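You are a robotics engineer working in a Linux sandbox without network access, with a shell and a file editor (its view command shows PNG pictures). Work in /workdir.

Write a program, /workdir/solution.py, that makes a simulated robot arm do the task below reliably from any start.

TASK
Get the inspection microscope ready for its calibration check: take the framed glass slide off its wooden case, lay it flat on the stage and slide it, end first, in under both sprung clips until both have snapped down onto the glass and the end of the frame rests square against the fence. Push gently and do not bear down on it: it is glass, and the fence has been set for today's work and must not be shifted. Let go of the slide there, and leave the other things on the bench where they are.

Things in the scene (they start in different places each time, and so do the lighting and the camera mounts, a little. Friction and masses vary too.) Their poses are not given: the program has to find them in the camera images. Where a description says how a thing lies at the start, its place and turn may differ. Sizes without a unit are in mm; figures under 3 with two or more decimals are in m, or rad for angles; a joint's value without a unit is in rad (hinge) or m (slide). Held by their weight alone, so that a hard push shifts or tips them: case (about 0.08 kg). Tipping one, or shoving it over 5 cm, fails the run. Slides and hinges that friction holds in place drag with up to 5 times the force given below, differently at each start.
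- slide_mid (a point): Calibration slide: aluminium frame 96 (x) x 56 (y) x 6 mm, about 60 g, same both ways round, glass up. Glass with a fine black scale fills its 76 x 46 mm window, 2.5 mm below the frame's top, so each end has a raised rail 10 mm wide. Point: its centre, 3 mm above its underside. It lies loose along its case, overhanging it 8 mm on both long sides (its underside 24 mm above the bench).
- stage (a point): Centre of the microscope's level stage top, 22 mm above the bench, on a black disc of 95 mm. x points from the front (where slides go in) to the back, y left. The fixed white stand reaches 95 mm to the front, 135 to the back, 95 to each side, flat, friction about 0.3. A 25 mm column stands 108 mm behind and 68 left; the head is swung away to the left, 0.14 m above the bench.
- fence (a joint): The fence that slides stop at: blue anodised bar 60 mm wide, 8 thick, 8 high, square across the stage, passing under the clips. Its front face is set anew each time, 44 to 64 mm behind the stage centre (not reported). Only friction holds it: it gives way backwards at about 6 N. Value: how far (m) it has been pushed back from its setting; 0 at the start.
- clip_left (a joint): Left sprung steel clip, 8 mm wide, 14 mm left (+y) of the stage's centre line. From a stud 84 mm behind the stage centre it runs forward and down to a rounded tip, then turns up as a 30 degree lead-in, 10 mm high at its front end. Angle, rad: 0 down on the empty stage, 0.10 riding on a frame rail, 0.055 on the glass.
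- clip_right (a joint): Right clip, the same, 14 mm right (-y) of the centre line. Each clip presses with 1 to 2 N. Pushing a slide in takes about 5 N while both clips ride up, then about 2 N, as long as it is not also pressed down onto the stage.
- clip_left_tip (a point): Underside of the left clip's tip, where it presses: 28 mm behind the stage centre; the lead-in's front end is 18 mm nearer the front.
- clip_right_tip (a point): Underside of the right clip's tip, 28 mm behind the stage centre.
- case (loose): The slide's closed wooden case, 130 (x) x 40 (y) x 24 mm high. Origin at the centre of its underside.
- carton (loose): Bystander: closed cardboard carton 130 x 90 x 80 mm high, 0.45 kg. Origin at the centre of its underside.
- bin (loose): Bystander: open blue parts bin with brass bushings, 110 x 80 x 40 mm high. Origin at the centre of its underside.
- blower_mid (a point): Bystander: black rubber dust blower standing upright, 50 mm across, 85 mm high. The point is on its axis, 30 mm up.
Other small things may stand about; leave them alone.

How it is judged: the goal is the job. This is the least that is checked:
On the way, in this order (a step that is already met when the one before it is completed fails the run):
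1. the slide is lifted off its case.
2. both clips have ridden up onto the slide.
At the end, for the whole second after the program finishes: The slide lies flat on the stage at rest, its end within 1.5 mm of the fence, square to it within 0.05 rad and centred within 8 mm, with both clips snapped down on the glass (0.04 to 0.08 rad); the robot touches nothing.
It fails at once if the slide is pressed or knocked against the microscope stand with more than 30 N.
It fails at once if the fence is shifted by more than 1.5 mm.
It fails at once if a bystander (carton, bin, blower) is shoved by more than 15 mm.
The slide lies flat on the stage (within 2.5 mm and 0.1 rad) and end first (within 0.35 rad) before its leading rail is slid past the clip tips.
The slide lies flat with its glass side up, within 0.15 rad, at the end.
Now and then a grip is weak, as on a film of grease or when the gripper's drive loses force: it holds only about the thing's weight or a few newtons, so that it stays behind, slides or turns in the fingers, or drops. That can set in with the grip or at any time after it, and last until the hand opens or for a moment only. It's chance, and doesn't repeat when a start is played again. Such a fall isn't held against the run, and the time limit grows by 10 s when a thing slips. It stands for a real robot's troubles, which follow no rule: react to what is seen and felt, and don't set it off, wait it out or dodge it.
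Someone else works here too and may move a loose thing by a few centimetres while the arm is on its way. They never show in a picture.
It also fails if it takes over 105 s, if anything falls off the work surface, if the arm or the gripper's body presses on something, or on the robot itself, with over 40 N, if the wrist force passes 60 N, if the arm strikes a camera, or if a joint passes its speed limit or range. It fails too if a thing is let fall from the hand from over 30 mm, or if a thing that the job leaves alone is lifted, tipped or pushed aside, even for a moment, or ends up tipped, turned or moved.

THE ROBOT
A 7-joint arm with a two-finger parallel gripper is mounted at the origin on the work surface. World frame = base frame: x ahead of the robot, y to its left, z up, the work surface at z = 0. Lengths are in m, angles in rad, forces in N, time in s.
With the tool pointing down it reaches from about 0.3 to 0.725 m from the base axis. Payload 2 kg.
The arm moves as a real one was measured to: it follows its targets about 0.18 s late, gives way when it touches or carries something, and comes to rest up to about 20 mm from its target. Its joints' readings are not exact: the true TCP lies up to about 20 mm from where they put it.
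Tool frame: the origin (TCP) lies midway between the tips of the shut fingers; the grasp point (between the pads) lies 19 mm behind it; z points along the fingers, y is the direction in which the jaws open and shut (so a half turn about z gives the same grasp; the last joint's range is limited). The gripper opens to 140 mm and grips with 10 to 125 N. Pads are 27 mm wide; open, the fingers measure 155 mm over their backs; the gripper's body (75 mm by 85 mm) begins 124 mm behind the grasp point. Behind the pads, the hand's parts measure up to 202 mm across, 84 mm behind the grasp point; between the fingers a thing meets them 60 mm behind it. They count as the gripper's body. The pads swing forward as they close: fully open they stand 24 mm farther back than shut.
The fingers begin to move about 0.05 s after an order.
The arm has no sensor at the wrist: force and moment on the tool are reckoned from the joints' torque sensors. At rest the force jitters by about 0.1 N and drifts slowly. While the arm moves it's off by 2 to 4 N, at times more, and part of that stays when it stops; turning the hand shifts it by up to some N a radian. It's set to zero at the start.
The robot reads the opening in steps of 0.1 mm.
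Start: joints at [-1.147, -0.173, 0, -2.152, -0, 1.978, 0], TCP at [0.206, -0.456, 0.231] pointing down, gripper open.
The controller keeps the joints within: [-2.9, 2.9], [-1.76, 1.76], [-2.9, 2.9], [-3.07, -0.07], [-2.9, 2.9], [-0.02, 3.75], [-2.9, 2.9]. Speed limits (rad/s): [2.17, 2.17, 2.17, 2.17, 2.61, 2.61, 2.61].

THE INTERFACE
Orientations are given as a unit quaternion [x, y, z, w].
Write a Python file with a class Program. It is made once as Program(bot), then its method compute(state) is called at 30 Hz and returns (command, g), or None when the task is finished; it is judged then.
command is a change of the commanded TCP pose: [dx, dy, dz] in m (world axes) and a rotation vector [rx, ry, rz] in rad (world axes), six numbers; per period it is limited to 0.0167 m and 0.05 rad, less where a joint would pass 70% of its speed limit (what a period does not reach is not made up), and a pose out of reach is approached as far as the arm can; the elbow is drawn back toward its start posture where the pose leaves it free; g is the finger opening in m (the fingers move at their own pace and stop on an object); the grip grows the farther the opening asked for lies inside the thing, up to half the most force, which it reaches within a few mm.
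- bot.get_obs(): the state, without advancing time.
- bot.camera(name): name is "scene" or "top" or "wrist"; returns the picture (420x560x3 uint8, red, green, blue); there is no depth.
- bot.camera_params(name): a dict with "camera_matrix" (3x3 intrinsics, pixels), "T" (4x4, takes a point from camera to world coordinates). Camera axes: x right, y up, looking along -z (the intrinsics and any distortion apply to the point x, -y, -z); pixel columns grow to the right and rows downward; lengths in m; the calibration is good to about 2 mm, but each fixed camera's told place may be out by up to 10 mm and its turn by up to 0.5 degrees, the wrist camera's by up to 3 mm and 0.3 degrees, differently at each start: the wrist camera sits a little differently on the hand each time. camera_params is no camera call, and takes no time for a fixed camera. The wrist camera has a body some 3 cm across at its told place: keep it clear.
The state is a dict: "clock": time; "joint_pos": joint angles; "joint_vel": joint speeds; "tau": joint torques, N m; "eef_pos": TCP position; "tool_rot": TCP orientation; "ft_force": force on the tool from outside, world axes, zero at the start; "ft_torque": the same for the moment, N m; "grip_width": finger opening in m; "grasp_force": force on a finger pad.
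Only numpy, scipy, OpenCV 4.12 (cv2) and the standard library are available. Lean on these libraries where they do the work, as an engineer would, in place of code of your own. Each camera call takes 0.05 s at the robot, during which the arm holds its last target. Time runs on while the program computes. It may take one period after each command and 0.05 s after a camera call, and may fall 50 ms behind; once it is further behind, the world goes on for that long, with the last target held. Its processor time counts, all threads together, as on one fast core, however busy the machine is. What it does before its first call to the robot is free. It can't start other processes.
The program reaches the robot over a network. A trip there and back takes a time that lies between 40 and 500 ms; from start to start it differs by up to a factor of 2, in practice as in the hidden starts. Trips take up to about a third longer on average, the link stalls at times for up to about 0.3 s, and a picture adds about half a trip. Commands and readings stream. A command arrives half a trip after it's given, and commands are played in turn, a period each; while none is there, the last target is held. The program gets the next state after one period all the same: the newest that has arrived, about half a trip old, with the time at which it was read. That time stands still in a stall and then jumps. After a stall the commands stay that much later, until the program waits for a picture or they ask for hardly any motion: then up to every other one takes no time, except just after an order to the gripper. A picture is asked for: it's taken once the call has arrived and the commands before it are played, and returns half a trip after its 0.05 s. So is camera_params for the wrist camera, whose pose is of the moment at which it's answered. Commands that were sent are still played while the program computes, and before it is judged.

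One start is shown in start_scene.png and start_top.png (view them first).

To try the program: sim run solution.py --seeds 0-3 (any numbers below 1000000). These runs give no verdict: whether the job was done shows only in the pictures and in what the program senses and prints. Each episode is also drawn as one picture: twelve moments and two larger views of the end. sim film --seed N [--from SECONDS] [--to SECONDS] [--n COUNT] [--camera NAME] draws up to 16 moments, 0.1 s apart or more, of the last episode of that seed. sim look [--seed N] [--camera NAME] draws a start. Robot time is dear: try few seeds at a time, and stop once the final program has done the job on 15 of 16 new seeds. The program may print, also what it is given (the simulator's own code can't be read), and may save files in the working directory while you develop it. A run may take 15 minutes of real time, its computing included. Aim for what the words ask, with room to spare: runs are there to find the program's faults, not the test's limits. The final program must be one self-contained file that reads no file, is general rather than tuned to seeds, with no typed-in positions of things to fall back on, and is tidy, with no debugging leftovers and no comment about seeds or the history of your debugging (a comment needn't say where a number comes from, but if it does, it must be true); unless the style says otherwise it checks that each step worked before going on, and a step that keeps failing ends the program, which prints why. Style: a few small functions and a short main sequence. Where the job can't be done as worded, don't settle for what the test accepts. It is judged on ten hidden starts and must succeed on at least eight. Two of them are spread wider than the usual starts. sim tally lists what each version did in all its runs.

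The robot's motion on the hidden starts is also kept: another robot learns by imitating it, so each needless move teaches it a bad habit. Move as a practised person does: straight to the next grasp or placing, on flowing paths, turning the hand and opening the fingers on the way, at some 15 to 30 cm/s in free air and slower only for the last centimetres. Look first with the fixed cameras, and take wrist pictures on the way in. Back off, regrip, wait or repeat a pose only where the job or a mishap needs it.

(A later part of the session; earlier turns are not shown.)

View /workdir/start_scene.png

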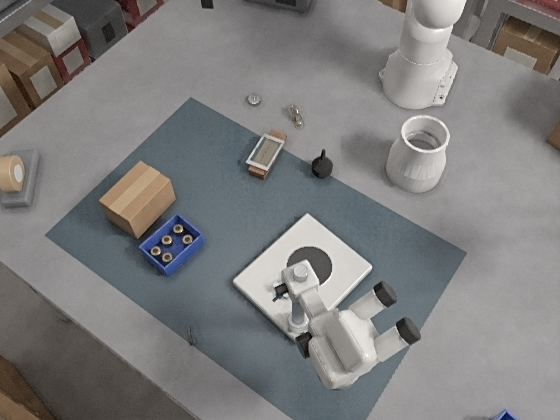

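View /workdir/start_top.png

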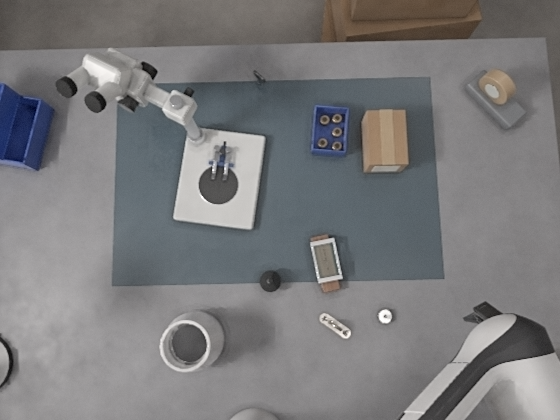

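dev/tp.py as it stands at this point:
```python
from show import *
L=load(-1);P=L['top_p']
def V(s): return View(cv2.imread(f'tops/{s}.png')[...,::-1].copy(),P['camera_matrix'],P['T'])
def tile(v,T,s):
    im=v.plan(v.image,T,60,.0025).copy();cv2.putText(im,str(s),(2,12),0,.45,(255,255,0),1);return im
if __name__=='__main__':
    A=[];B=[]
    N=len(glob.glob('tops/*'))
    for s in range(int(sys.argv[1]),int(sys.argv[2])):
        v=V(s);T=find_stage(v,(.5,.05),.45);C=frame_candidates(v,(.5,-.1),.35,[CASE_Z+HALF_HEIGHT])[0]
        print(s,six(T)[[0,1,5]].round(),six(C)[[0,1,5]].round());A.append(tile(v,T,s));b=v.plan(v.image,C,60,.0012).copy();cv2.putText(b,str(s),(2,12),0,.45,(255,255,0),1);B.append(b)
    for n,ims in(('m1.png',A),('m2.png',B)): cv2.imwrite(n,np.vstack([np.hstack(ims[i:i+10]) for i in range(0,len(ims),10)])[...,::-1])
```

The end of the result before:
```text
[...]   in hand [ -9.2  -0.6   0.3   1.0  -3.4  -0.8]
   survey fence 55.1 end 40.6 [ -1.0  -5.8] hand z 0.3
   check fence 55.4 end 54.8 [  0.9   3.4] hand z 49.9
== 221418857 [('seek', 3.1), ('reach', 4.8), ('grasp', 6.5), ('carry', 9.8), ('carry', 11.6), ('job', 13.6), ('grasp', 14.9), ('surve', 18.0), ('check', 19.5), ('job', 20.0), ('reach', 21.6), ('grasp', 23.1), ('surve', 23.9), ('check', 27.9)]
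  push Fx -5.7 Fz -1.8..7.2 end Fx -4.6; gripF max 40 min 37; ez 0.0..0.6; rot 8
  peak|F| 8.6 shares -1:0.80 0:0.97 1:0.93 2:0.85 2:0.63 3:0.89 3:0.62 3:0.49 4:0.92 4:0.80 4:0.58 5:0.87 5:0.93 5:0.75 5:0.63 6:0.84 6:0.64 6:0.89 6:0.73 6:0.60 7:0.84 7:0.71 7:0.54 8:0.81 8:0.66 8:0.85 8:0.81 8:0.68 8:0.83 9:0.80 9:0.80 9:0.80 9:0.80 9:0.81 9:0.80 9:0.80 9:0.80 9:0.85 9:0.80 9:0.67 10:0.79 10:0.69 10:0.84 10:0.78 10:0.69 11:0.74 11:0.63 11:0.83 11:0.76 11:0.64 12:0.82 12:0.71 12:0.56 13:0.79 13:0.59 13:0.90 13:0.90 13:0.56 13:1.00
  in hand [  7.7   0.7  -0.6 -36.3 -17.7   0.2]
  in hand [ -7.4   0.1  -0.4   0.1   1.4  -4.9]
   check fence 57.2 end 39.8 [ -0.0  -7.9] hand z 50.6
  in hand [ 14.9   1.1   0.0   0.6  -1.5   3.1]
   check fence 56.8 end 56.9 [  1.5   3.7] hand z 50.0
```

```bash
cd /workdir && python3 dev/show.py 221366769 3 18.5 26 | grep -v "^[0-9-]* [0-9]* \[" ; python3 dev/show.py 221418857 6 6.4 13.6 | cut -c1-190 | grep -v "^\(-1\|[0-25-9]\|1[0-9]\) [0-9]* \["
```

```text
18.63 [449.2 336.4  25.4] e [ -0.1   0.4   0.1  -0.8   2.2   1.6] c [ -2.9   1.2   7.7] F [  0.8  -2.3  -1.7] 62.0 0 grasp
18.63 [449.2 336.4  25.4] e [ -0.1   0.4   0.1  -0.8   2.2   1.6] c [ -2.9   1.1   7.7] F [  0.8  -2.3  -1.7] 62.0 0 grasp/hold
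18.63 [449.2 336.4  25.4] e [ -0.1   0.4   0.1  -0.8   2.2   1.6] c [ -2.9   1.1   7.7] F [  0.8  -2.3  -1.7] 62.0 0 grasp/hold
18.95 [449.2 336.4  25.4] e [ -0.1   0.4   0.1  -0.7   2.1   1.6] c [ -2.9   1.1   7.7] F [  0.9  -2.3  -1.7] 62.0 0 grasp/hold
19.06 [449.1 336.4  25.4] e [ -0.1   0.4   0.1  -0.7   2.1   1.6] c [ -2.9   1.1   7.7] F [  0.2  -2.6  -0.2] 59.8 1 grasp/hold
19.16 [449.5 337.0  26.1] e [  0.3   0.9   0.8   0.9   0.4   1.5] c [ -2.9   1.0   7.7] F [ -0.1  -2.7  -0.9] 55.2 13 grasp/hold
19.23 [449.6 337.0  26.4] e [  0.3   0.9   1.1   1.1   0.1   1.5] c [ -2.5   1.3   6.9] F [ -0.6  -2.1  -0.1] 53.5 37 insert/push/step
19.37 [449.5 336.7  26.5] e [  0.1   0.8   1.2   1.1   0.0   1.5] c [ -1.8   1.6   4.9] F [  0.2  -1.7  -1.5] 53.4 40 insert/push/step
19.46 [449.6 336.5  26.5] e [  0.1   0.8   1.2   1.1   0.0   1.5] c [ -0.7   1.0   3.2] F [  0.2  -1.7  -1.4] 53.4 40 insert/push/step
19.52 [449.9 336.2  26.5] e [  0.1   0.8   1.2   1.1   0.0   1.5] c [ -0.2   0.1   3.2] F [  0.2  -1.7  -1.5] 53.4 40 insert/push/step
19.66 [450.1 335.9  26.5] e [  0.1   0.8   1.2   1.1   0.0   1.5] c [  3.3   0.4   4.1] F [  0.2  -1.7  -1.4] 53.4 40 insert/push/step
19.76 [450.4 335.5  26.5] e [ -0.3   0.8   0.0   1.1  -0.0   1.4] c [ 10.3   1.1   5.8] F [  0.1  -1.7  -1.4] 53.4 40 insert/push/step
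19.85 [450.7 335.2  26.5] e [ -1.6   0.9   0.0   1.1  -0.1   1.0] c [ 13.9   1.4   6.8] F [  0.2  -1.7  -1.4] 53.4 40 insert/push/step
19.96 [451.0 334.8  26.5] e [ -3.5   0.9  -0.0   1.1  -0.4   0.2] c [ 14.7   1.5   7.0] F [ -0.0  -1.1  -1.2] 53.4 40 insert/push/step
20.02 [451.5 334.1  26.5] e [ -5.6   0.6  -0.0   1.0  -0.8  -1.2] c [ 14.9   1.4   7.0] F [  0.3  -1.3  -1.4] 53.4 40 insert/push/step
20.17 [454.0 332.2  26.5] e [ -5.9  -0.9  -0.0   0.9  -2.1  -3.4] c [ 15.0   1.4   7.0] F [ -0.2  -1.9  -1.6] 53.4 40 insert/push/step
20.25 [457.2 331.2  26.8] e [ -5.6  -1.6   0.2   1.2  -4.4  -4.4] c [ 15.0   1.5   7.0] F [ -0.8  -2.5  -1.7] 53.4 40 insert/push/step
20.35 [461.3 330.3  26.7] e [ -4.0  -2.3   0.0   1.5  -6.5  -5.0] c [ 15.1   1.6   7.0] F [ -3.9  -2.2   0.5] 53.4 40 insert/push/step
20.44 [464.3 330.3  26.7] e [ -3.3  -2.0   0.1   1.8  -7.8  -5.0] c [ 15.1   1.7   7.0] F [ -4.1  -1.2  -0.8] 53.4 40 insert/push/step
20.57 [466.6 330.5  26.7] e [ -3.0  -1.7   0.0   1.0  -6.5  -4.5] c [ 15.0   1.8   7.0] F [ -3.9  -0.7  -0.9] 53.4 40 insert/push/step
20.67 [467.3 330.6  26.8] e [ -3.7  -1.5   0.0   0.2  -4.1  -4.0] c [ 13.4   1.7   6.6] F [ -4.2  -0.7  -0.3] 53.4 40 insert/push/step
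20.73 [467.7 330.7  26.7] e [ -4.4  -1.4   0.0  -0.1  -3.0  -3.8] c [ 12.2   1.7   6.3] F [ -4.5  -0.8  -0.6] 53.4 40 insert/push/step
20.86 [471.5 331.0  26.9] e [ -1.3  -1.1   0.1   0.9  -5.6  -3.5] c [  8.1   1.4   5.3] F [ -0.3  -0.3  -3.0] 53.4 40 insert/push/step
20.97 [476.3 330.7  26.8] e [  3.1  -1.3   0.1   1.9  -8.4  -4.2] c [  7.0   1.3   5.0] F [  0.8  -0.0  -1.9] 53.4 40 insert/push/step
21.04 [478.7 330.7  26.9] e [  5.3  -1.3   0.1   2.7  -9.9  -4.5] c [  7.0   1.4   5.0] F [  0.0  -0.6  -1.7] 53.4 40 insert/hold
21.17 [482.3 330.7  27.1] e [  8.9  -1.3   0.3   3.7 -12.4  -4.9] c [  7.0   1.5   5.0] F [  0.4  -0.2  -2.7] 53.4 40 insert/hold
-- picture 8
21.26 [483.0 330.7  26.9] e [  9.6  -1.3   0.2   3.7 -12.4  -4.8] c [  6.9   1.5   5.0] F [  0.4  -0.9  -0.2] 53.4 40 insert/push/step
21.93 [482.9 330.7  26.9] e [  9.5  -1.4   0.1   3.4 -12.1  -3.6] c [  6.7   1.6   5.0] F [  1.5   0.1  -0.8] 53.4 40 insert/push/step
22.01 [482.9 330.7  26.9] e [  9.5  -1.4   0.1   3.4 -12.1  -3.5] c [  6.7   1.7   5.0] F [  1.4   0.0  -0.8] 53.4 40 insert/push/step
22.12 [482.9 330.7  26.9] e [  9.5  -1.4   0.1   3.4 -12.1  -3.5] c [  6.7   1.8   5.0] F [  1.4   0.0  -0.9] 53.4 40 insert/push/step
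22.22 [482.8 330.7  26.9] e [  9.5  -1.4   0.1   3.4 -12.0  -3.3] c [  6.7   1.9   5.0] F [  1.5   0.2  -1.0] 53.4 40 insert/push/step
22.34 [482.8 330.7  26.9] e [  9.2  -1.4  -0.0   2.9 -11.4  -2.8] c [  6.7   1.9   5.0] F [  1.3   0.0  -1.3] 53.4 40 insert/push/step
22.44 [482.8 330.8  26.8] e [  8.4  -1.4  -0.0   2.0 -10.2  -2.4] c [  6.7   2.0   5.0] F [  1.1  -0.1  -1.0] 53.4 40 insert/push/step
22.54 [482.8 330.8  26.8] e [  7.0  -1.4  -0.1   0.6  -8.3  -1.8] c [  6.7   2.1   5.0] F [  0.6  -0.1  -1.1] 53.4 40 insert/push/step
22.64 [482.8 330.8  26.8] e [  5.3  -1.4  -0.1  -1.1  -5.8  -1.2] c [  6.7   2.2   5.0] F [ -0.3  -0.5  -0.6] 53.4 40 insert/push/step
22.73 [482.9 330.8  26.8] e [  3.4  -1.3  -0.1  -2.1  -3.3  -0.4] c [  6.6   2.3   5.1] F [ -0.5  -0.8  -1.1] 53.4 40 insert/push/step
22.84 [483.9 331.2  26.8] e [  2.2  -1.0  -0.1  -2.4  -1.2   0.8] c [  6.6   2.4   5.1] F [ -1.7  -0.7  -1.1] 53.4 40 insert/push/step
22.93 [485.5 331.6  26.8] e [  1.4  -0.6  -0.1  -2.2  -0.4   1.3] c [  6.6   2.4   5.1] F [ -1.5  -1.0  -1.2] 53.4 40 insert/push/step
23.04 [487.7 331.9  26.8] e [  1.4  -0.2  -0.2  -1.8   0.0   1.7] c [  6.6   2.5   5.1] F [ -1.6  -0.9  -0.8] 53.4 40 insert/push/step
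23.14 [489.9 332.2  26.8] e [  1.5   0.0  -0.2  -1.5   0.2   1.7] c [  6.6   2.5   5.1] F [ -2.4  -1.0  -1.3] 53.4 40 insert/push/step
23.25 [492.1 332.4  26.9] e [  1.7   0.2  -0.2  -1.4   0.5   1.7] c [  6.6   2.5   5.1] F [ -2.7   0.1  -0.9] 53.4 40 insert/push/step
23.32 [493.3 332.5  26.9] e [  1.2   0.3  -0.2  -1.3   0.6   1.7] c [  6.6   2.4   5.1] F [ -2.2  -0.1  -1.5] 53.4 40 insert/push/step
23.44 [495.3 332.6  26.9] e [  1.8   0.5  -0.2  -1.3   0.6   1.6] c [  6.6   2.4   5.1] F [ -2.0  -0.2  -1.4] 53.4 40 insert/push/step
23.55 [496.8 332.7  26.9] e [  2.1   0.6  -0.2  -1.2   0.5   1.5] c [  6.6   2.4   5.1] F [ -1.6  -0.3  -0.9] 53.4 40 insert/push/step
23.65 [497.0 332.7  26.9] e [  1.4   0.6  -0.2  -1.6   2.4   0.9] c [  6.6   2.3   5.2] F [ -2.4  -0.5  -0.5] 53.4 40 insert/push/step
23.75 [497.0 332.7  26.9] e [  0.7   0.6  -0.2  -1.8   3.5   0.7] c [  6.6   2.3   5.2] F [ -2.8  -0.8  -0.1] 53.4 40 insert/push/step
23.84 [497.0 332.7  26.9] e [  0.2   0.6  -0.2  -1.9   4.1   0.6] c [  6.6   2.3   5.2] F [ -2.9  -0.6  -0.3] 53.4 40 insert/push/step
23.94 [497.1 332.7  26.9] e [ -0.1   0.6  -0.2  -1.9   4.5   0.7] c [  6.9   2.3   5.2] F [ -3.0  -0.7  -0.2] 53.4 40 insert/push/step
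24.04 [497.1 332.7  26.9] e [ -0.2   0.6  -0.2  -1.9   4.7   0.6] c [  7.4   2.3   5.4] F [ -3.0  -0.6  -0.1] 53.4 40 insert/push/step
24.14 [497.1 332.7  26.9] e [ -0.3   0.6  -0.2  -1.8   4.7   0.6] c [  8.1   2.3   5.5] F [ -2.9  -0.6  -0.0] 53.4 40 insert/push/step
24.24 [497.1 332.7  26.9] e [ -0.3   0.6  -0.2  -1.8   4.7   0.6] c [  8.8   2.3   5.7] F [ -3.0  -0.6   0.0] 53.4 40 insert/push/step
24.34 [497.1 332.7  26.9] e [ -0.3   0.6  -0.2  -1.8   4.7   0.6] c [  9.5   2.3   5.8] F [ -3.1  -0.5  -0.0] 53.4 40 insert/push/step
24.44 [497.1 332.7  26.9] e [ -0.2   0.6  -0.2  -1.8   4.7   0.6] c [ 10.2   2.3   6.0] F [ -3.2  -0.6  -0.2] 53.4 40 insert/push/step
24.52 [497.1 332.7  26.9] e [ -0.2   0.6  -0.2  -1.8   4.7   0.6] c [ 10.9   2.3   6.2] F [ -3.3  -0.5  -0.2] 53.4 40 insert/push/step
24.64 [497.1 332.7  26.9] e [ -0.2   0.6  -0.2  -1.8   4.7   0.6] c [  9.4   2.2   5.8] F [ -3.5  -0.5  -0.3] 53.4 40 insert/push/step
24.75 [497.1 332.7  26.9] e [ -0.2   0.6  -0.2  -1.8   4.6   0.6] c [  7.2   2.0   5.3] F [ -3.7  -0.4  -0.3] 53.4 40 insert/push/step
24.83 [497.1 332.7  26.9] e [ -0.2   0.6  -0.2  -1.8   4.6   0.6] c [ -0.4   0.5   5.9] F [ -3.8  -0.4  -0.3] 53.4 40 release/hold
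24.93 [497.1 332.7  27.0] e [ -0.2   0.6  -0.2  -1.8   4.6   0.6] c [ -0.9  -0.6   7.2] F [ -4.0  -0.4  -0.4] 53.4 40 release/hold
25.01 [497.1 332.7  26.9] e [ -0.2   0.6  -0.2  -1.7   4.7   0.5] c [ -2.9  -2.4   8.8] F [ -3.8  -0.5  -0.4] 53.4 40 check/move
25.14 [497.3 332.6  26.8] e [  0.0   0.5  -0.3  -1.7   4.7   0.1] c [ -3.6  -2.4  10.0] F [  0.4  -0.5  -0.1] 73.7 0 check/move
25.21 [497.5 332.4  26.8] e [  0.1   0.3  -0.3  -1.7   4.7  -0.3] c [ -2.7  -0.7  10.3] F [  0.1  -0.9  -0.6] 78.0 0 check/move
25.31 [497.5 332.4  26.9] e [  0.2   0.3  -0.2  -1.7   4.7  -0.4] c [ -2.7  -0.8  10.2] F [  0.0  -0.9  -0.6] 78.0 0 check/move
25.38 [497.6 332.4  27.0] e [  0.2   0.3  -1.3  -1.5   4.5  -0.4] c [ -1.9  -1.9  10.2] F [  0.3  -1.0  -0.5] 78.0 0 check/move
25.38 [497.6 332.4  27.0] e [  0.2   0.3  -7.4  -1.5   4.5  -0.4] c [ -1.2  -2.9  10.1] F [  0.3  -1.0  -0.5] 78.0 0 check/move
25.64 [498.5 333.0  38.8] e [  1.2   0.8  -5.1  -1.5   4.0  -0.1] c [ -1.3  -3.0  10.1] F [  0.3   0.4  -0.5] 78.0 0 check/move
25.73 [499.5 333.5  45.9] e [  2.1   1.4  -8.1  -0.4   2.2  -0.2] c [ -1.3  -3.1  10.1] F [ -0.0  -0.6  -0.3] 78.0 0 check/move
25.82 [499.8 333.7  52.4] e [  2.4   1.6 -10.8   0.6   0.6  -0.3] c [ -2.2  -3.8   9.3] F [  0.3  -0.2  -1.2] 78.0 0 check/move
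 6.64 [542.0 -342.6  29.0] e [ -0.2   0.1   0.2   0.0   0.6  -0.1] c [  3.0   1.2   2.1] F [ -0.9   1.5   1.3] 62.0 0 grasp
 6.86 [542.2 -342.6  29.2] e [ -0.1   0.2   0.3   0.1   0.2  -0.1] c [  2.9   1.3   2.2] F [ -0.7   1.3   1.5] 55.1 15 grasp/hold
 7.06 [541.7 -343.9  29.4] e [  0.3  -0.0   0.6  -0.2  -0.8  -0.1] c [ -0.5   2.8   7.9] F [ -1.6   1.7   4.9] 53.4 40 lay/carry/move
 7.26 [538.7 -348.6  29.5] e [  0.3  -0.0   0.7  -0.3  -0.8  -0.1] c [ -6.8   7.4   8.3] F [ -1.2   1.5   3.7] 53.4 40 lay/carry/move
 7.46 [534.1 -355.4  32.5] e [  0.4  -0.2  -6.8  -0.6  -0.6   0.0] c [ -6.1   6.1   8.1] F [ -0.5   0.2  -1.7] 53.5 38 lay/carry/move
 7.66 [528.2 -352.5  60.8] e [  1.3  -5.1 -15.5   2.8   5.3  -1.9] c [ -2.3  -0.8   6.9] F [  0.4  -0.0  -1.1] 54.5 22 lay/carry/move
 7.86 [528.1 -324.6 101.3] e [  9.7 -22.0  -8.5  -4.1  -1.5  -4.7] c [ -2.3  -1.1   6.5] F [ -1.3  -0.4  -0.6] 54.5 22 lay/carry/move
 8.05 [529.2 -263.5 123.2] e [ 18.0 -27.3  -2.4 -13.4 -11.8  -2.4] c [ -1.0   0.9   6.2] F [  2.0  -0.5   0.6] 54.5 22 lay/carry/move
 8.26 [521.7 -181.9 129.8] e [ 15.3 -17.5  -0.2 -19.1  -2.7   4.4] c [  0.0   3.5   5.9] F [ -0.0   0.9   2.4] 54.5 22 lay/carry/move
 8.47 [511.8 -104.5 129.2] e [  7.7  -8.3   0.3 -13.4   6.2   4.4] c [ -0.2   3.1   5.7] F [ -0.4  -0.5   0.9] 54.5 22 lay/carry/move
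 8.66 [506.9 -43.8 126.4] e [  3.6  -6.6   1.5  -5.9   3.5   1.2] c [  1.4   3.2   3.3] F [  0.4   0.1   1.1] 54.5 22 lay/carry/move
 8.86 [503.9   3.9 120.1] e [  0.8  -4.9   2.3  -8.0   0.0   0.8] c [  3.3  -1.3   0.3] F [ -0.0   0.2   0.6] 54.5 22 lay/carry/move
 9.06 [501.2  36.0 113.1] e [ -2.1  -4.0   5.2 -10.0  -4.9   0.1] c [  3.4  -1.8   0.2] F [  1.4   0.9  -0.1] 54.5 22 lay/carry/move
 9.27 [501.1  54.7 100.3] e [ -2.3  -1.4   3.9  -6.8  -3.1   0.3] c [  3.4  -1.6   0.2] F [ -0.5   0.2   1.4] 54.5 22 lay/carry/move
-- picture 3
 9.46 [501.8  60.5  88.4] e [ -1.6   0.1   3.4  -5.4   0.5   0.7] c [  7.3   1.9   2.0] F [  0.4   0.8   0.8] 54.5 22 lay/carry/lower
10.08 [502.2  62.7  82.8] e [ -0.9   0.0  -2.2  -3.8   2.2   0.4] c [  9.2  -0.0   2.7] F [  2.3  -0.1   0.8] 54.5 22 lay/carry/lower
10.28 [502.1  66.4  82.8] e [ -0.6  -0.2  -2.0  -3.8   1.3  -0.2] c [  7.6  -0.4   2.3] F [  2.0   0.4   1.1] 54.5 22 lay/carry/lower
10.47 [504.7  66.8  79.5] e [ -1.6   0.6   3.7  -3.3  -3.1   1.7] c [  3.5  -1.3   0.8] F [  0.3   1.4   1.5] 54.5 22 lay/carry/lower
10.68 [509.8  62.5  64.2] e [ -1.7  -0.6   5.0  -3.2  -5.3   1.8] c [  3.3  -1.2   0.8] F [  0.4   0.5   2.2] 54.5 22 lay/carry/lower
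10.89 [512.5  59.7  45.4] e [ -1.4  -1.6   1.0  -3.1  -2.2   0.8] c [  3.5   1.0   1.2] F [  0.4   0.6  -0.1] 54.5 22 lay/carry/lower
11.09 [512.8  60.0  34.6] e [ -1.5  -0.9  -2.1  -2.2   1.5   0.9] c [  0.5   2.6   6.7] F [ -0.2   0.7   0.2] 54.5 22 lay/carry/hold
-- picture 4
11.70 [514.5  60.8  33.7] e [  0.2  -0.0  -1.3  -3.6  -0.7   3.3] c [  2.5   3.2   4.2] F [  0.3   1.1  -0.2] 54.5 22 lay/lower
11.92 [514.6  60.5  33.8] e [  0.2  -0.1  -1.3  -3.6  -0.8   3.2] c [  2.5   3.5   1.3] F [  0.4   1.2  -0.2] 54.5 22 lay/lower
12.12 [514.6  60.0  33.7] e [  0.1  -0.1  -0.9  -3.3  -0.5   1.6] c [  2.5   3.5   1.4] F [  0.5   1.6  -0.2] 54.5 22 lay/lower
12.32 [514.4  60.0  33.0] e [ -0.1  -0.1   0.6  -3.0  -0.3  -0.1] c [  2.5   3.5   1.4] F [  1.2   1.7   0.2] 54.5 22 lay/lower
12.53 [514.1  60.3  30.1] e [ -0.4   0.0   0.7  -2.6  -0.3  -1.0] c [  2.5   3.4   1.4] F [  1.3   1.0   0.4] 54.5 22 lay/lower
12.72 [514.0  60.6  27.0] e [ -0.5   0.1   0.2  -2.1   0.2  -1.4] c [  2.6   3.4   1.4] F [  0.5   0.9   0.3] 54.5 22 lay/lower
12.90 [514.1  60.6  26.2] e [ -0.4  -0.0   1.1  -2.1   0.2  -1.6] c [  3.0   3.5   1.5] F [ -0.1   0.3   1.5] 54.5 22 lay/lower
13.12 [514.2  60.7  26.2] e [ -0.3  -0.1   1.8  -2.1  -0.1  -1.6] c [  3.5   3.5   1.4] F [  0.1   0.3   1.8] 54.5 22 release/hold
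-- picture 5
3 175 [553.9  85.8  27.9  -0.5  -2.5  45.0] 1.00 d [ 13.1 -12.6   5.9  -0.6  -2.5 -23.4]
3 275 [553.4  86.0  27.9  -6.0  -8.6  45.2] 0.89 d [ -0.5   0.2   0.1  -5.6  -6.0   0.3]
3 258 [497.5  94.2  86.1  -8.0   0.7  57.1] 0.62 d [ -0.1   0.4  -0.1  -4.3   3.0 -10.0]
3 258 [495.7  94.1  86.4  -1.1  16.1  54.2] 0.49 d [  2.2   0.0   0.3   7.3  15.3  -2.8]
4 275 [553.2  87.7  27.6  -5.7  -9.9  48.3] 0.92 d [ -0.1   1.7  -0.3   0.2  -1.3   3.1]
4 258 [510.0  84.4  36.7 -11.1  -7.9  42.4] 0.80 d [ -0.3   0.2   0.1  -2.0  -0.5  -6.2]
4 258 [504.9  84.2  36.9 -13.6  -7.7  42.0] 0.58 d [ -1.1  -0.0   0.2  -2.5   0.3  -0.4]
```

```bash
cd /workdir && sed -n 1,40p solution.py; sed -n 126,142p solution.py; sed -n 226,365p solution.py; python3 -m pyflakes solution.py; awk 'length>120' solution.py
```

```bash
cd /workdir && sed -n '/^class Scene/,$p' solution.py
```

```text
"""Lay the framed slide on the microscope stage and push it under the clips to the fence.

Poses are 4x4 matrices in the frame of the arm's own readings. Everything precise is
measured with the wrist camera, so the error of those readings drops out.
"""
from collections import deque

import cv2
import numpy as np
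from numpy.linalg import inv, norm
from scipy.interpolate import BSpline
from scipy.optimize import least_squares
from scipy.spatial.transform import Rotation
from scipy.special import betainc

DT = 1 / 30
ATTEMPTS = 7
HALF_LENGTH, HALF_WIDTH, HALF_HEIGHT = .048, .028, .003   # the slide
STAGE_Z, CASE_Z = .022, .024
OPEN, AJAR, SNUG, SHUT = .14, .078, .062, .052
FIRM = 28                   # least pad force of a sound grip, N; SHUT gives about 40
TIP_CLEARANCE = .0017       # fingertips above the slide's underside
VIEW_Z, CARRY_Z = .105, .13     # TCP heights that clear the tallest bystander
# Where the slide's leading end is, behind the stage centre:
END_LAID = .006             # when laid down, short of the clips
END_RAMP = (.015, .028)     # while it lifts the clips
END_UNDER = .032            # with its rail under the clips, short of the nearest fence
PUSH_RAMP, PUSH_UNDER = 4.5, 2.     # expected drag on and past the clips' lead-in, N
PUSH_RATE, PUSH_EXTRA = 2., 4.      # how fast (N/s) and how far (N) the push may grow beyond that


class Mishap(Exception):
    """A step went wrong in a way that a fresh grasp can mend."""


class Failure(Exception):
    """The job cannot go on."""


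# ---------------------------------------------------------------- geometry
END_EDGES = np.vstack([edge((.048, a, .003), (.048, b, .003), (1, 0, 0), step=.001)
                       for a, b in ((-.027, -.02), (-.008, .008), (.02, .027))])
# The stand's edges are rounded, so their outline lies a little below the stage.
STAND_EDGES = np.vstack([
    edge((-.095, -.085, -.007), (-.095, .085, -.007), (-1, 0, 0), .015, .003),
    edge((-.085, .095, -.007), (.07, .095, -.007), (0, 1, 0), .015, .003),
    edge((-.085, -.095, -.007), (.12, -.095, -.007), (0, -1, 0), .015, .003)])
STAGE_EDGES = np.vstack([STAND_EDGES, disc_edge(.0472)])
BACK_EDGE = edge((.135, -.085, -.007), (.135, .04, -.007), (1, 0, 0), step=.001)
# The fence's rear top edge outside the clips, from the foot of its front face. It shows 0.3 mm early.
FENCE_EDGES = np.vstack([edge((.0077, s * .020, .008), (.0077, s * .029, .008), (-1, 0, 0), step=.001)
                         for s in (1, -1)])
PALM_EDGE = np.array([[-.011, 0, -.1435]])
FIXED = 1e-5    # spread of a coordinate that a fit must leave alone


class View:
        excuse = 1 - 1 / np.hypot(1, doubt / (2 * soft))
        x = least_squares(cost, x, x_scale=[.001] * 3 + [.01] * 3, method="lm", xtol=1e-3, ftol=1e-3).x
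    return placed(x), np.sum((contrast > 0) & (abs(miss(x)) < .7 + doubt)) / max(visible.sum(), len(edges) / 2)


def likeness(view, edges, T, margin):
    """A quick score, up to 1, for an edge model at a pose: bright on one side and dark on the other."""
    pixels = np.float32([view.project(T, edges[:, :3] + s * edges[:, 6:9]) for s in (-margin, margin)])
    light, shade = cv2.remap(view.white, pixels, None, cv2.INTER_LINEAR)
    return np.clip((light - shade) / 50, -1, 1).mean()


def frame_candidates(view, centre, radius, heights):
    """Level poses, best first, at which a bright frame of the slide's size shows."""
    pixel, margin = .0025, 22
    half = int(radius / pixel) + margin
    end = 2 * half + 1 - margin
    found = []
    for z in heights:
        for angle in np.arange(-np.pi / 2, np.pi / 2, np.pi / 36):
            plane = pose(centre[0], centre[1], z + HALF_HEIGHT, (0, 0, angle))
            plan = view.plan(view.white, plane, half, pixel)
            bars, rails = cv2.blur(plan, (27, 1)), cv2.blur(plan, (1, 15))
            strips = [[bars[margin + s * i:end + s * i, margin:end] for i in (8, 10, 13)] for s in (1, -1)]
            strips += [[rails[margin:end, margin + s * i:end + s * i] for i in (14, 17, 21)] for s in (1, -1)]
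            score = sum(np.sqrt(np.clip(frame - inside, 0, 50)) + .5 * np.sqrt(np.clip(frame - outside, 0, 50))
                        for inside, frame, outside in strips)
            _, best, _, spot = cv2.minMaxLoc(score)
            found.append((best, plane @ pose(*(np.array(spot) + margin - half) * pixel, -HALF_HEIGHT)))
    return [T for _, T in sorted(found, key=lambda f: -f[0])]


def find_slide(view, near):
    """The slide within a hand's breadth of a place, on the bench or on something low; or None."""
    guesses = frame_candidates(view, near[:2, 3], .12, (.005, .03))
    best, most = None, .55
    for lean in (.04, .3):
        for guess in guesses[:4]:
            slide, share = fit(view, SLIDE_EDGES, guess, [.02] * 3 + [lean, lean, .2], (5, 3, 2, 1.5))
            if share > .85:
                return slide
            if share > most:
                best, most = slide, share
    return best


def track_slide(view, expected, spread=(.005, .005, .005, .03, .03, .05)):
    """The slide near its expected pose, or None."""
    slide, share = fit(view, SLIDE_EDGES, expected, spread, (5, 2.5, 1.5))
    if share < .9:
        # The long sides match at any lengthwise shift, so the likeliest other place is tried too.
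        rival = max((slide @ pose(s * shift) for shift in np.arange(.004, .04, .0015) for s in (1, -1)),
                    key=lambda T: likeness(view, SLIDE_EDGES, T, .0015))
        other, other_share = fit(view, SLIDE_EDGES, rival, spread, (2.5, 1.5))
        if other_share > share + .02:
            slide, share = other, other_share
    return slide if share > .42 else None


def track_flat_slide(view, expected, stage):
    """Like track_slide, for a slide that lies on the stage; most exact at its leading end."""
    flat = stage @ level(inv(stage) @ expected, HALF_HEIGHT)
    slide = track_slide(view, flat, (.005, .005, FIXED, FIXED, FIXED, .05))
    if slide is None:
        return None
    refined, share = fit(view, END_EDGES, slide, [.002] + [FIXED] * 5, (1.5, 1.5))
    return refined if share > .6 else slide


def disc_candidates(view, centre, radius, count=5):
    """Places at the stage's height where a dark disc shows on white."""
    pixel = .0025
    half = int(radius / pixel)
    plane = pose(centre[0], centre[1], STAGE_Z)
    r = np.hypot(*np.mgrid[-34:35, -34:35]) * pixel
    disc, ring = r < .045, (r > .052) & (r < .085)
    plan = np.maximum(view.plan(view.white, plane, half, pixel), 0)
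    response = cv2.filter2D(plan, -1, ring / ring.sum() - disc / disc.sum())
    for _ in range(count):
        spot = cv2.minMaxLoc(response)[3]
        cv2.circle(response, spot, 30, 0, -1)
        yield plane @ pose(*(np.array(spot) - half) * pixel)


def find_stage(view, centre, radius):
    """Rough pose of the stage: where both its disc and its stand's outline show; or None."""
    edges = np.vstack([STAGE_EDGES, BACK_EDGE])
    stage = max((T @ pose(turn=(0, 0, angle)) for T in disc_candidates(view, centre, radius)
                 for angle in np.arange(-np.pi, np.pi, .03)), key=lambda T: likeness(view, edges, T, .005))
    return stage if likeness(view, edges, stage, .005) > .62 else None


def track_stage(view, expected):
    stage, share = fit(view, STAGE_EDGES, expected, [.005] * 3 + [.002, .002, .03], (6, 3, 1.5))
    return stage if share > .55 else None


def catch_stage(view, rough):
    """The stage, from a pose that may be a few centimetres off; or None."""
    best, most = None, .5
    for x, y, reach in [(0, 0, 40)] + [(x, y, 18) for x in (0, -.015, .015) for y in (0, -.015, .015)]:
        guess, _ = fit(view, STAND_EDGES, rough @ pose(x, y), [.03] * 3 + [.003, .003, .1], (reach, 12))
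        stage, share = fit(view, STAGE_EDGES, guess, [.005] * 3 + [.015, .015, .03], (6, 3, 1.5))
        if share > .66:
            return stage
        if share > most:
            best, most = stage, share
    return best


def find_fence(view, stage):
    """How far behind the stage centre the fence's front face stands, or None."""
    pixel, half, middle = .0005, 60, .06
    plan = view.plan(view.image, stage @ pose(middle, 0, .008), half, pixel).astype(np.float32)
    blue = plan[..., 2] - plan[..., 0]
    profile = np.r_[blue[4:19], blue[-19:-4]].mean(axis=0)
    step = np.convolve(profile, np.r_[-np.ones(10), np.ones(10)], "same")
    rear = middle + (36 + step[36:94].argmax() - half) * pixel
    fence, share = fit(view, FENCE_EDGES, stage @ pose(rear - .008), [.005] + [FIXED] * 5, (2.5, 1.5))
    return (inv(stage) @ fence)[0, 3] if share > .35 else None


# ---------------------------------------------------------------- arm

# Link offsets a and d, and twist in quarter turns.
LINKS = [(0, .333, 0), (0, 0, -1), (0, .316, 1), (.0825, 0, 1), (-.0825, .384, -1), (0, 0, 1), (.088, 0, 1)]
# A spring and friction model of the arm, fitted to its recorded motion.
JOINT_STIFFNESS = np.diag([40., 30, 50, 25, 35, 25, 10])
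FLANGE_STIFFNESS = np.diag([410., 410, 410, 12, 12, 12])
FRICTION = np.array([.8, 1.08, .15, 1., .68, .73, .42])
TORQUE_BIAS = np.array([-.12, 0, -.1, .21, .23, .32, -.09])
SAG = 2.7               # unbalanced weight at the flange, N
ELBOW_RETURN = .02      # share of joint 3 that the controller takes back each period
LAG = .12               # how late the hand follows once friction is made up for
PICTURE_AGE = .1        # how much older a picture is than the state that follows it
TRIM_LIMIT = np.array([.004] * 3 + [.02] * 3)


def jacobians(joints):
    """Jacobians of the TCP and of the flange."""
```

```text
class Scene:
    """Where the slide, the stage and the fence were last seen."""

    def __init__(self, bot):
        self.bot, self.fence = bot, None
        view = self.look_from_top()
        self.stage, self.stage_rough = find_stage(view, (.5, .05), .45), True
        if self.stage is None:
            raise Failure("the stage cannot be found")

    def look_from_top(self):
        told = self.bot.camera_params("top")
        view = View(self.bot.camera("top"), told["camera_matrix"], told["T"])
        self.slide = frame_candidates(view, (.5, -.1), .35, [CASE_Z + HALF_HEIGHT])[0]
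        return view

    def see_stage(self, view):
        """Update the stage; False if it cannot be made out."""
        stage = None if self.stage_rough else track_stage(view, self.stage)
        if stage is None:
            stage = catch_stage(view, self.stage)
        if stage is None:
            return False
        self.stage, self.stage_rough = stage, False
        return True

    def see_slide(self, view, heading, search=False):
        """Update a slide that lies loose; False if it is not in the view."""
        slide = None if search else track_slide(view, self.slide)
        if slide is None:
            slide = find_slide(view, self.slide)
        if slide is None:
            return False
        slide = facing(slide, heading)
        change = difference(facing(self.slide, heading), slide)
        if not search and norm(change[:3]) < .003:
            # Glints blur the height and tilt in any one picture, so these are averaged.
            slide = displaced(slide, change * (0, 0, .5, .5, .5, 0))
        self.slide = slide
        if norm(self.on_stage()[:2, 3]) < .12 and self.see_stage(view) and self.lies_on_stand():
            # On white the frame's outline is faint, so the stage gives the better height.
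            flat = track_flat_slide(view, self.slide, self.stage)
            self.slide = self.slide if flat is None else flat
        return True

    def see_fence(self, view):
        fence = find_fence(view, self.stage)
        self.fence = self.fence if fence is None else fence

    def on_stage(self):
        return inv(self.stage) @ self.slide

    def lies_on_stand(self):
        slide = self.on_stage()
        return abs(slide[:2, 3]).max() < .095 and abs(slide[2, 3] - HALF_HEIGHT) < .006 and tilt(slide) < .08

    def lies_in_lane(self):
        """Whether the slide can be pushed in from where it lies."""
        slide = self.on_stage()
        end = apply(slide, np.array([HALF_LENGTH, 0, 0]))
        return self.lies_on_stand() and abs(yaw(slide)) < .2 and abs(end[1]) < .008 and end[0] > -.01


def seek(arm, scene):
    """Go over the slide and find it with the wrist camera."""
    arm.opening = OPEN
    for _ in range(2):
        heading = (yaw(arm.goal) + yaw(scene.stage)) / 2
        above = level(facing(scene.slide, heading), VIEW_Z) @ DOWN
        climb = [level(arm.goal, VIEW_Z) @ DOWN] if arm.goal[2, 3] < VIEW_Z - .01 else []
        yield from arm.move(above, climb)
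        if scene.see_slide(arm.look()[0], yaw(above), search=True):
            return
        # Make way for the top camera.
        aside = pose(turn=(0, 0, -1.1)) @ pose(.5, 0, .25) @ DOWN
        yield from arm.move(aside, [pose(z=.15) @ arm.goal])
        yield from arm.hold(.2)
        scene.look_from_top()
    raise Failure("the slide cannot be found")


def astride(arm, scene):
    """Whether the fingers stand on either side of the slide or just above that."""
    off = inv(scene.slide) @ arm.goal @ IDEAL_GRIP
    return abs(off[1, 3]) < .006 and abs(off[0, 3]) < .04 and off[2, 3] < .022 and abs(yaw(off)) < .12


def reach(arm, scene):
    """Bring the fingers down on either side of the slide's middle."""
    arm.opening = AJAR
    for _ in range(3):
        if astride(arm, scene):
            yield from arm.lower(scene.slide @ inv(IDEAL_GRIP))
            return
        over = scene.slide @ pose(z=.016) @ inv(IDEAL_GRIP)
        climb = [pose(z=.04) @ arm.goal] if arm.goal[2, 3] < over[2, 3] + .02 else []
        yield from arm.lower(over, climb + [pose(z=.04) @ over], .17)
        yield from arm.hold(.2)
        if not scene.see_slide(arm.look()[0], yaw(scene.slide)):
            raise Mishap("the slide is out of sight")
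    raise Mishap("the slide keeps moving")


def grasp(arm, scene):
    """Close on the slide's long sides, with the fingertips just above its underside."""
    arm.opening = SNUG
    yield from arm.hold(.2)
    for _ in range(3):
        view, _ = arm.look()
        if not (scene.see_slide(view, yaw(scene.slide)) and astride(arm, scene)):
            raise Mishap("the slide is not between the fingers")
        off = inv(arm.hand @ IDEAL_GRIP) @ scene.slide
        if -.0017 < off[2, 3] < .0007 and abs(off[0, 3]) < .004:
            break
        yield from arm.lower(scene.slide @ inv(IDEAL_GRIP))
        yield from arm.hold(.3)
    # The pads swing forward as they close, so a sudden squeeze would knock the slide down.
    for arm.opening in np.linspace(SNUG - .004, SHUT, 6):
        yield from arm.step(arm.goal)
    yield from arm.hold(arm.trip + .6, until=lambda: arm.state["grasp_force"] > FIRM)
    if arm.state["grasp_force"] < FIRM or abs(arm.state["grip_width"] - 2 * HALF_WIDTH) > .005:
        raise Mishap("the fingers did not close firmly on the slide")
    # The pads centre and square the slide, but keep its place along the fingers and its pitch.
    arm.grip = IDEAL_GRIP @ pose(off[0, 3], 0, off[2, 3], (0, -off[2, 0], 0))


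def hand_at(arm, scene, end, height=0.):
    """The hand's pose that puts the slide's leading end on the stage's centre line."""
    return scene.stage @ pose(end - HALF_LENGTH, 0, HALF_HEIGHT + height) @ inv(arm.grip)


def sits_firmly(arm, view, hand):
    """Whether the slide is still where it was gripped; if it has shifted, the grip is updated."""
    slide = track_slide(view, hand @ arm.grip, (.005, .001, .002, .01, .02, .01))
    if slide is None:
        return False
    moved = inv(hand @ arm.grip) @ slide
    if abs(moved[0, 3]) < .003 and tilt(moved) < .08:
        return True
    arm.grip = inv(hand) @ slide
    return False


def carry(arm, scene):
    """Bring the slide just above the stage, in front of the clips; True if it still sits firmly."""
    above = level(scene.stage @ pose(END_LAID - HALF_LENGTH), .085) @ DOWN
    height = .085 if scene.lies_on_stand() else CARRY_Z
    yield from arm.move(above, [level(arm.goal, height), level(above, height)])
    view, hand = arm.look()
    if not scene.see_stage(view):
        raise Failure("the stage cannot be made out")
    firm = sits_firmly(arm, view, hand)
    over = hand_at(arm, scene, END_LAID, .008)
    yield from arm.lower(over, [pose(z=.025) @ over], .13 if firm else .02)
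    yield from arm.hold(.2)
    view, hand = arm.look()
    scene.see_stage(view)
    return sits_firmly(arm, view, hand) and firm


def lay(arm, scene):
    """Set the slide down on the stage by aiming a little below it until the hand stops short."""
    firm = yield from carry(arm, scene)
    arm.free = np.diag([1., 1, 0, 1, 1, 1])
    for depth in (.0025, .005, .0075):
        yield from arm.lower(hand_at(arm, scene, END_LAID, -depth), speed=.015)
        yield from arm.hold(arm.trip, until=lambda: arm.hand[2, 3] - arm.goal[2, 3] > .0013 > 9 * arm.travel(5))
        height = arm.hand[2, 3] - hand_at(arm, scene, END_LAID)[2, 3]
        if height + depth > .0013:
            break
    else:
        raise Mishap("the slide did not touch the stage")
    arm.ease()
    if not firm or height > .0025 or arm.state["grasp_force"] < FIRM:
        raise Mishap("the slide is loose in the fingers")


def end_of(arm, scene, hand):
    """How far behind the stage centre the held slide's leading end is."""
    return apply(inv(scene.stage) @ hand @ arm.grip, np.array([HALF_LENGTH, 0, 0]))[0]


def push(arm, scene, end, speed, arrived):
    """Slide the slide along the stage to a place, then push slowly harder until it has arrived.

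    The drag is met with a force along the stage: a target that merely ran ahead
    would tip the soft arm and press the slide down.
    """
    def step(goal, extra=0.):
        if arm.state["grasp_force"] < FIRM:
            raise Mishap("the grip went slack")
        drag = min(np.interp(end_of(arm, scene, goal), [END_RAMP[0], END_RAMP[0] + .005], [0, PUSH_RAMP]),
                   np.interp(end_of(arm, scene, arm.hand), [END_RAMP[1] - .003, END_RAMP[1]], [PUSH_RAMP, PUSH_UNDER]))
        arm.load += .4 * ((drag + extra) * forward - (0, 0, .5) - arm.load)
        yield from arm.step(goal)

    forward = scene.stage[:3, 0]
    arm.free = np.diag([1., 1, 0, 1, 1, 1]) - np.outer(np.r_[forward, 0, 0, 0], np.r_[forward, 0, 0, 0])
    height = (inv(scene.stage) @ arm.hand @ arm.grip)[2, 3] - HALF_HEIGHT
    arm.ease()
    for goal in path(arm.goal, hand_at(arm, scene, end, height), speed=speed):
        yield from step(goal)
    for extra in np.arange(0, PUSH_EXTRA + PUSH_RATE * arm.trip, PUSH_RATE * DT):
        if arrived(extra):
            break
        yield from step(arm.goal, min(extra, PUSH_EXTRA))
    for _ in range(4):
        yield from step(arm.goal)


def survey(arm, scene):
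    """Look for the fence, and check where the slide now sits in the fingers."""
    view, hand = arm.look()
    scene.see_stage(view)
    slide = track_flat_slide(view, hand @ arm.grip, scene.stage)
    shift = np.inf if slide is None else (inv(hand @ arm.grip) @ slide)[0, 3]
    if abs(shift) > .004:
        raise Mishap("the slide slipped in the fingers")
    arm.grip = arm.grip @ pose(shift)
    scene.see_fence(view)


def insert(arm, scene):
    """Push the slide under the clips, look for the fence, and push on until the slide stops there."""
    def under_clips(_=None):
        return end_of(arm, scene, arm.hand) > END_RAMP[1] + .002

    def at_fence(extra):
        gap = scene.fence - end_of(arm, scene, arm.hand)
        stalled = arm.travel(10) < .0002 and extra > PUSH_RATE * arm.trip + .8
        return gap < -.001 or (gap < .001 and stalled)

    for _ in range(2):
        if not under_clips():
            yield from push(arm, scene, END_UNDER, .025, under_clips)
            yield from arm.hold(.6, until=lambda: arm.travel(3) < .001)
            if not under_clips():
                break
        survey(arm, scene)
        if scene.fence is None:
            return      # the hand hides it; the check will see it from higher up
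        if under_clips():
            yield from push(arm, scene, scene.fence, .018, at_fence)
            return
    raise Mishap("the slide is stuck at the clips")


def release(arm):
    """Ease off and open the fingers where they are."""
    arm.grip = None
    arm.load, arm.free, arm.opening = np.zeros(3), np.eye(6), AJAR
    yield from arm.hold(.2)


def check(arm, scene):
    """Lift the hand clear and make sure that the slide rests square against the fence."""
    scene.slide = arm.hand @ IDEAL_GRIP
    yield from arm.move(pose(z=.05) @ arm.goal, speed=.2)
    view, _ = arm.look()
    if not scene.see_slide(view, yaw(scene.stage)):
        raise Mishap("the slide is out of sight")
    scene.see_fence(view)
    if scene.fence is None:
        raise Mishap("the fence cannot be made out")
    slide = scene.on_stage()
    gap = scene.fence - slide[0, 3] - HALF_LENGTH
    report = f"{gap * 1000:.1f} mm from the fence, {slide[1, 3] * 1000:.1f} mm off centre, {yaw(slide):.3f} rad askew"
    if not (scene.lies_on_stand() and gap < .001 and abs(slide[1, 3]) < .005 and abs(yaw(slide)) < .025):
        raise Mishap("the slide lies " + report)
    print("Done: the slide lies", report)


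def job(arm):
    scene = Scene(arm.bot)
    arm.calibrate()
    in_sight = False
    for _ in range(ATTEMPTS):
        try:
            if not in_sight:
                yield from seek(arm, scene)
            yield from reach(arm, scene)
            yield from grasp(arm, scene)
            if not scene.lies_in_lane():
                yield from lay(arm, scene)
            yield from insert(arm, scene)
            yield from release(arm)
            yield from check(arm, scene)
            return
        except Mishap as reason:
            print("Trying again:", reason)
        if arm.grip is not None:
            scene.slide = arm.hand @ arm.grip
        yield from release(arm)
        in_sight = scene.see_slide(arm.look()[0], yaw(arm.goal), search=True)
    raise Failure(f"the slide is not in place after {ATTEMPTS} attempts")


class Program:
    def __init__(self, bot):
        self.bot = bot
        self.arm = self.commands = None

    def compute(self, state):
        if self.arm is None:
            self.arm = Arm(self.bot, state)
            self.commands = job(self.arm)
        self.arm.sense(state)
        try:
            return next(self.commands), self.arm.opening
        except StopIteration:
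            return None
        except Failure as reason:
            print("Stopped:", reason)
            return None
```

```bash
cd /workdir && python3 - <<'E'
s=open('solution.py').read()
def r(a,b):
    global s
    assert s.count(a)==1,a
    s=s.replace(a,b)
r("find_stage(view, (.5, .05), .45)","find_stage(view, *WORK_AREA)")
r("frame_candidates(view, (.5, -.1), .35, [","frame_candidates(view, *WORK_AREA, [")
r("STAGE_Z, CASE_Z = .022, .024\n","STAGE_Z, CASE_Z = .022, .024\nWORK_AREA = (.5, 0), .45    # centre and radius of what is searched in the top picture\n")
r("""        drag = min(np.interp(end_of(arm, scene, goal), [END_RAMP[0], END_RAMP[0] + .005], [0, PUSH_RAMP]),
                   np.interp(end_of(arm, scene, arm.hand), [END_RAMP[1] - .003, END_RAMP[1]], [PUSH_RAMP, PUSH_UNDER]))
""","""        foot, top = END_RAMP
        drag = min(np.interp(end_of(arm, scene, goal), [foot, foot + .005], [0, PUSH_RAMP]),
                   np.interp(end_of(arm, scene, arm.hand), [top - .003, top], [PUSH_RAMP, PUSH_UNDER]))
""")
open('solution.py','w').write(s)
E
cat > dev/wa.py <<'E'
from tp import *
import time
P=load('220073058')['top_p'];import tp;tp.P=P
d=0;t=0
for s in range(200):
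    v=V(s);a=frame_candidates(v,(.5,-.1),.35,[.027])[0];t0=time.process_time();b=frame_candidates(v,*WORK_AREA,[.027])[0];S=find_stage(v,*WORK_AREA);t+=time.process_time()-t0
    if norm(a[:2,3]-b[:2,3])>.006 or S is None or abs(yaw(S))>.45 or not(.38<S[0,3]<.7): print(s,six(a),six(b),S)
print(t/200)
E
python3 dev/wa.py
```

```text
76 [481.8 -61.5  27.0   0.0   0.0 -261.8] [481.3 -62.7  27.0   0.0   0.0 -174.5] None
114 [625.1 -309.2  27.0   0.0   0.0 436.3] [624.7 -308.7  27.0   0.0   0.0 436.3] None
116 [552.5 -142.5  27.0   0.0   0.0   0.0] [552.5 -142.5  27.0   0.0   0.0   0.0] None
142 [594.0 -316.5  27.0   0.0   0.0 -87.3] [595.2 -317.0  27.0   0.0   0.0 -87.3] None
185 [397.6 -205.7  27.0   0.0   0.0 436.3] [399.4 -204.2  27.0   0.0   0.0 436.3] None
0.29956331021500004
```

```bash
cd /workdir && cat > dev/wb.py <<'E'
from tp import *
import tp
E_=np.vstack([STAGE_EDGES,BACK_EDGE])
def sc(v):
    D=list(disc_candidates(v,*WORK_AREA));A=np.arange(-np.pi,np.pi,.03);c=np.array([[likeness(v,E_,T@pose(turn=(0,0,a)),.005) for a in A] for T in D]);k=c.max(1).argmax()
    return '%.2f other %.2f'%(c.max(),np.delete(c,k,0).max()),six(D[k])[:2],'%.2f'%A[c[k].argmax()]
for f in sorted(glob.glob('data/run_*'),key=os.path.getmtime):
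    L=pickle.load(open(f,'rb'));p=L['top_p'];print(f[-13:],p['T'][:3,3]*1e3,round(p['camera_matrix'][0,0]),*sc(View(L['top'],p['camera_matrix'],p['T'])))
tp.P=load('220073058')['top_p']
for s in(76,114,116,142,185):print(s,*sc(V(s)))
E
python3 dev/wb.py
```

```text
n_2185186.pkl [344.6 -76.1 1182.0] 508 0.98 other 0.47 [600.0 172.5] -0.32
n_2190975.pkl [349.7 -65.5 1209.7] 508 0.98 other 0.36 [507.5 125.0] 0.07
n_2194928.pkl [344.6 -76.1 1182.0] 508 0.98 other 0.47 [600.0 172.5] -0.32
n_2196013.pkl [349.7 -65.5 1209.7] 508 0.98 other 0.36 [507.5 125.0] 0.07
n_2196032.pkl [337.1 -48.9 1209.7] 508 0.98 other 0.52 [582.5 105.0] -0.23
n_2196065.pkl [322.2 -64.0 1199.9] 508 0.97 other 0.49 [467.5 165.0] 0.25
n_2197866.pkl [334.2 -53.5 1190.4] 508 0.97 other 0.51 [590.0  57.5] -0.11
n_2197884.pkl [317.9 -75.5 1184.9] 508 0.98 other 0.50 [517.5 182.5] -0.17
n_2197895.pkl [324.0 -77.7 1201.5] 508 0.98 other 0.49 [555.0 202.5] -0.29
219887537.pkl [356.1 -58.7 1199.1] 508 0.98 other 0.50 [477.5 110.0] 0.16
219890052.pkl [361.3 -77.4 1211.0] 508 0.98 other 0.49 [555.0  42.5] -0.20
219892110.pkl [337.1 -63.8 1206.5] 508 0.98 other 0.50 [532.5 192.5] 0.19
219900007.pkl [329.0 -73.5 1212.1] 508 0.97 other 0.53 [587.5  27.5] -0.29
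220069842.pkl [341.7 -58.2 1193.4] 508 0.98 other 0.53 [495.0  62.5] -0.20
220073058.pkl [333.8 -61.8 1208.2] 508 0.98 other 0.49 [537.5 102.5] -0.26
220108744.pkl [354.8 -62.2 1199.4] 508 0.98 other 0.51 [525.0 170.0] 0.22
221077233.pkl [358.5 -66.7 1209.8] 508 0.96 other 0.52 [630.0  32.5] -0.14
221077560.pkl [357.7 -68.8 1179.6] 508 0.98 other 0.53 [555.0 -42.5] 0.10
221081036.pkl [332.2 -92.5 1193.4] 508 0.95 other 0.47 [557.5 232.5] -0.17
221366769.pkl [349.8 -51.2 1209.5] 508 0.98 other 0.51 [525.0 225.0] -0.20
221418857.pkl [343.8 -54.2 1201.3] 508 0.98 other 0.54 [540.0  97.5] 0.07
76 0.60 other 0.45 [502.5 217.5] 0.22
114 0.53 other 0.40 [570.0 -20.0] 0.13
116 0.59 other 0.50 [550.0 107.5] 0.40
142 0.53 other 0.44 [557.5  37.5] 0.31
185 0.61 other 0.46 [565.0 127.5] -0.02
```

```bash
cd /workdir && sed -i 's/edges, T, .005))/edges, T, .008))/; s/edges, stage, .005) > .62/edges, stage, .008) > .62/' solution.py && cat > dev/wc.py <<'E'
from tp import *
import tp
E_=np.vstack([STAGE_EDGES,BACK_EDGE]);A=np.arange(-np.pi,np.pi,.03)
for run in ('220073058','221077560'):
  tp.P=load(run)['top_p'];R=[]
  for s in range(200):
    v=V(s);D=list(disc_candidates(v,*WORK_AREA));c=np.array([[likeness(v,E_,T@pose(turn=(0,0,a)),.008) for a in A] for T in D]);k=c.max(1).argmax();a=A[c[k].argmax()]
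    R.append([c.max(),np.delete(c,k,0).max(),c.max()-np.delete(c,k,0).max(),c.max()-c[k][np.cos(A-a)<.9].max(),a,D[k][0,3],D[k][1,3]])
  R=np.array(R);np.set_printoptions(formatter={'float':lambda x:'%6.2f'%x});print(R.min(0),np.median(R,0),R.max(0),sep='\n')
E
python3 dev/wc.py
```

```text
[  0.73   0.25   0.20   0.25  -0.32   0.42  -0.06]
[  0.98   0.53   0.44   0.46   0.01   0.53   0.12]
[  0.99   0.56   0.73   0.52   0.37   0.64   0.29]
[  0.89   0.24   0.39   0.38  -0.29   0.41  -0.08]
[  0.97   0.53   0.44   0.46   0.01   0.52   0.09]
[  0.99   0.56   0.72   0.53   0.37   0.62   0.26]
```

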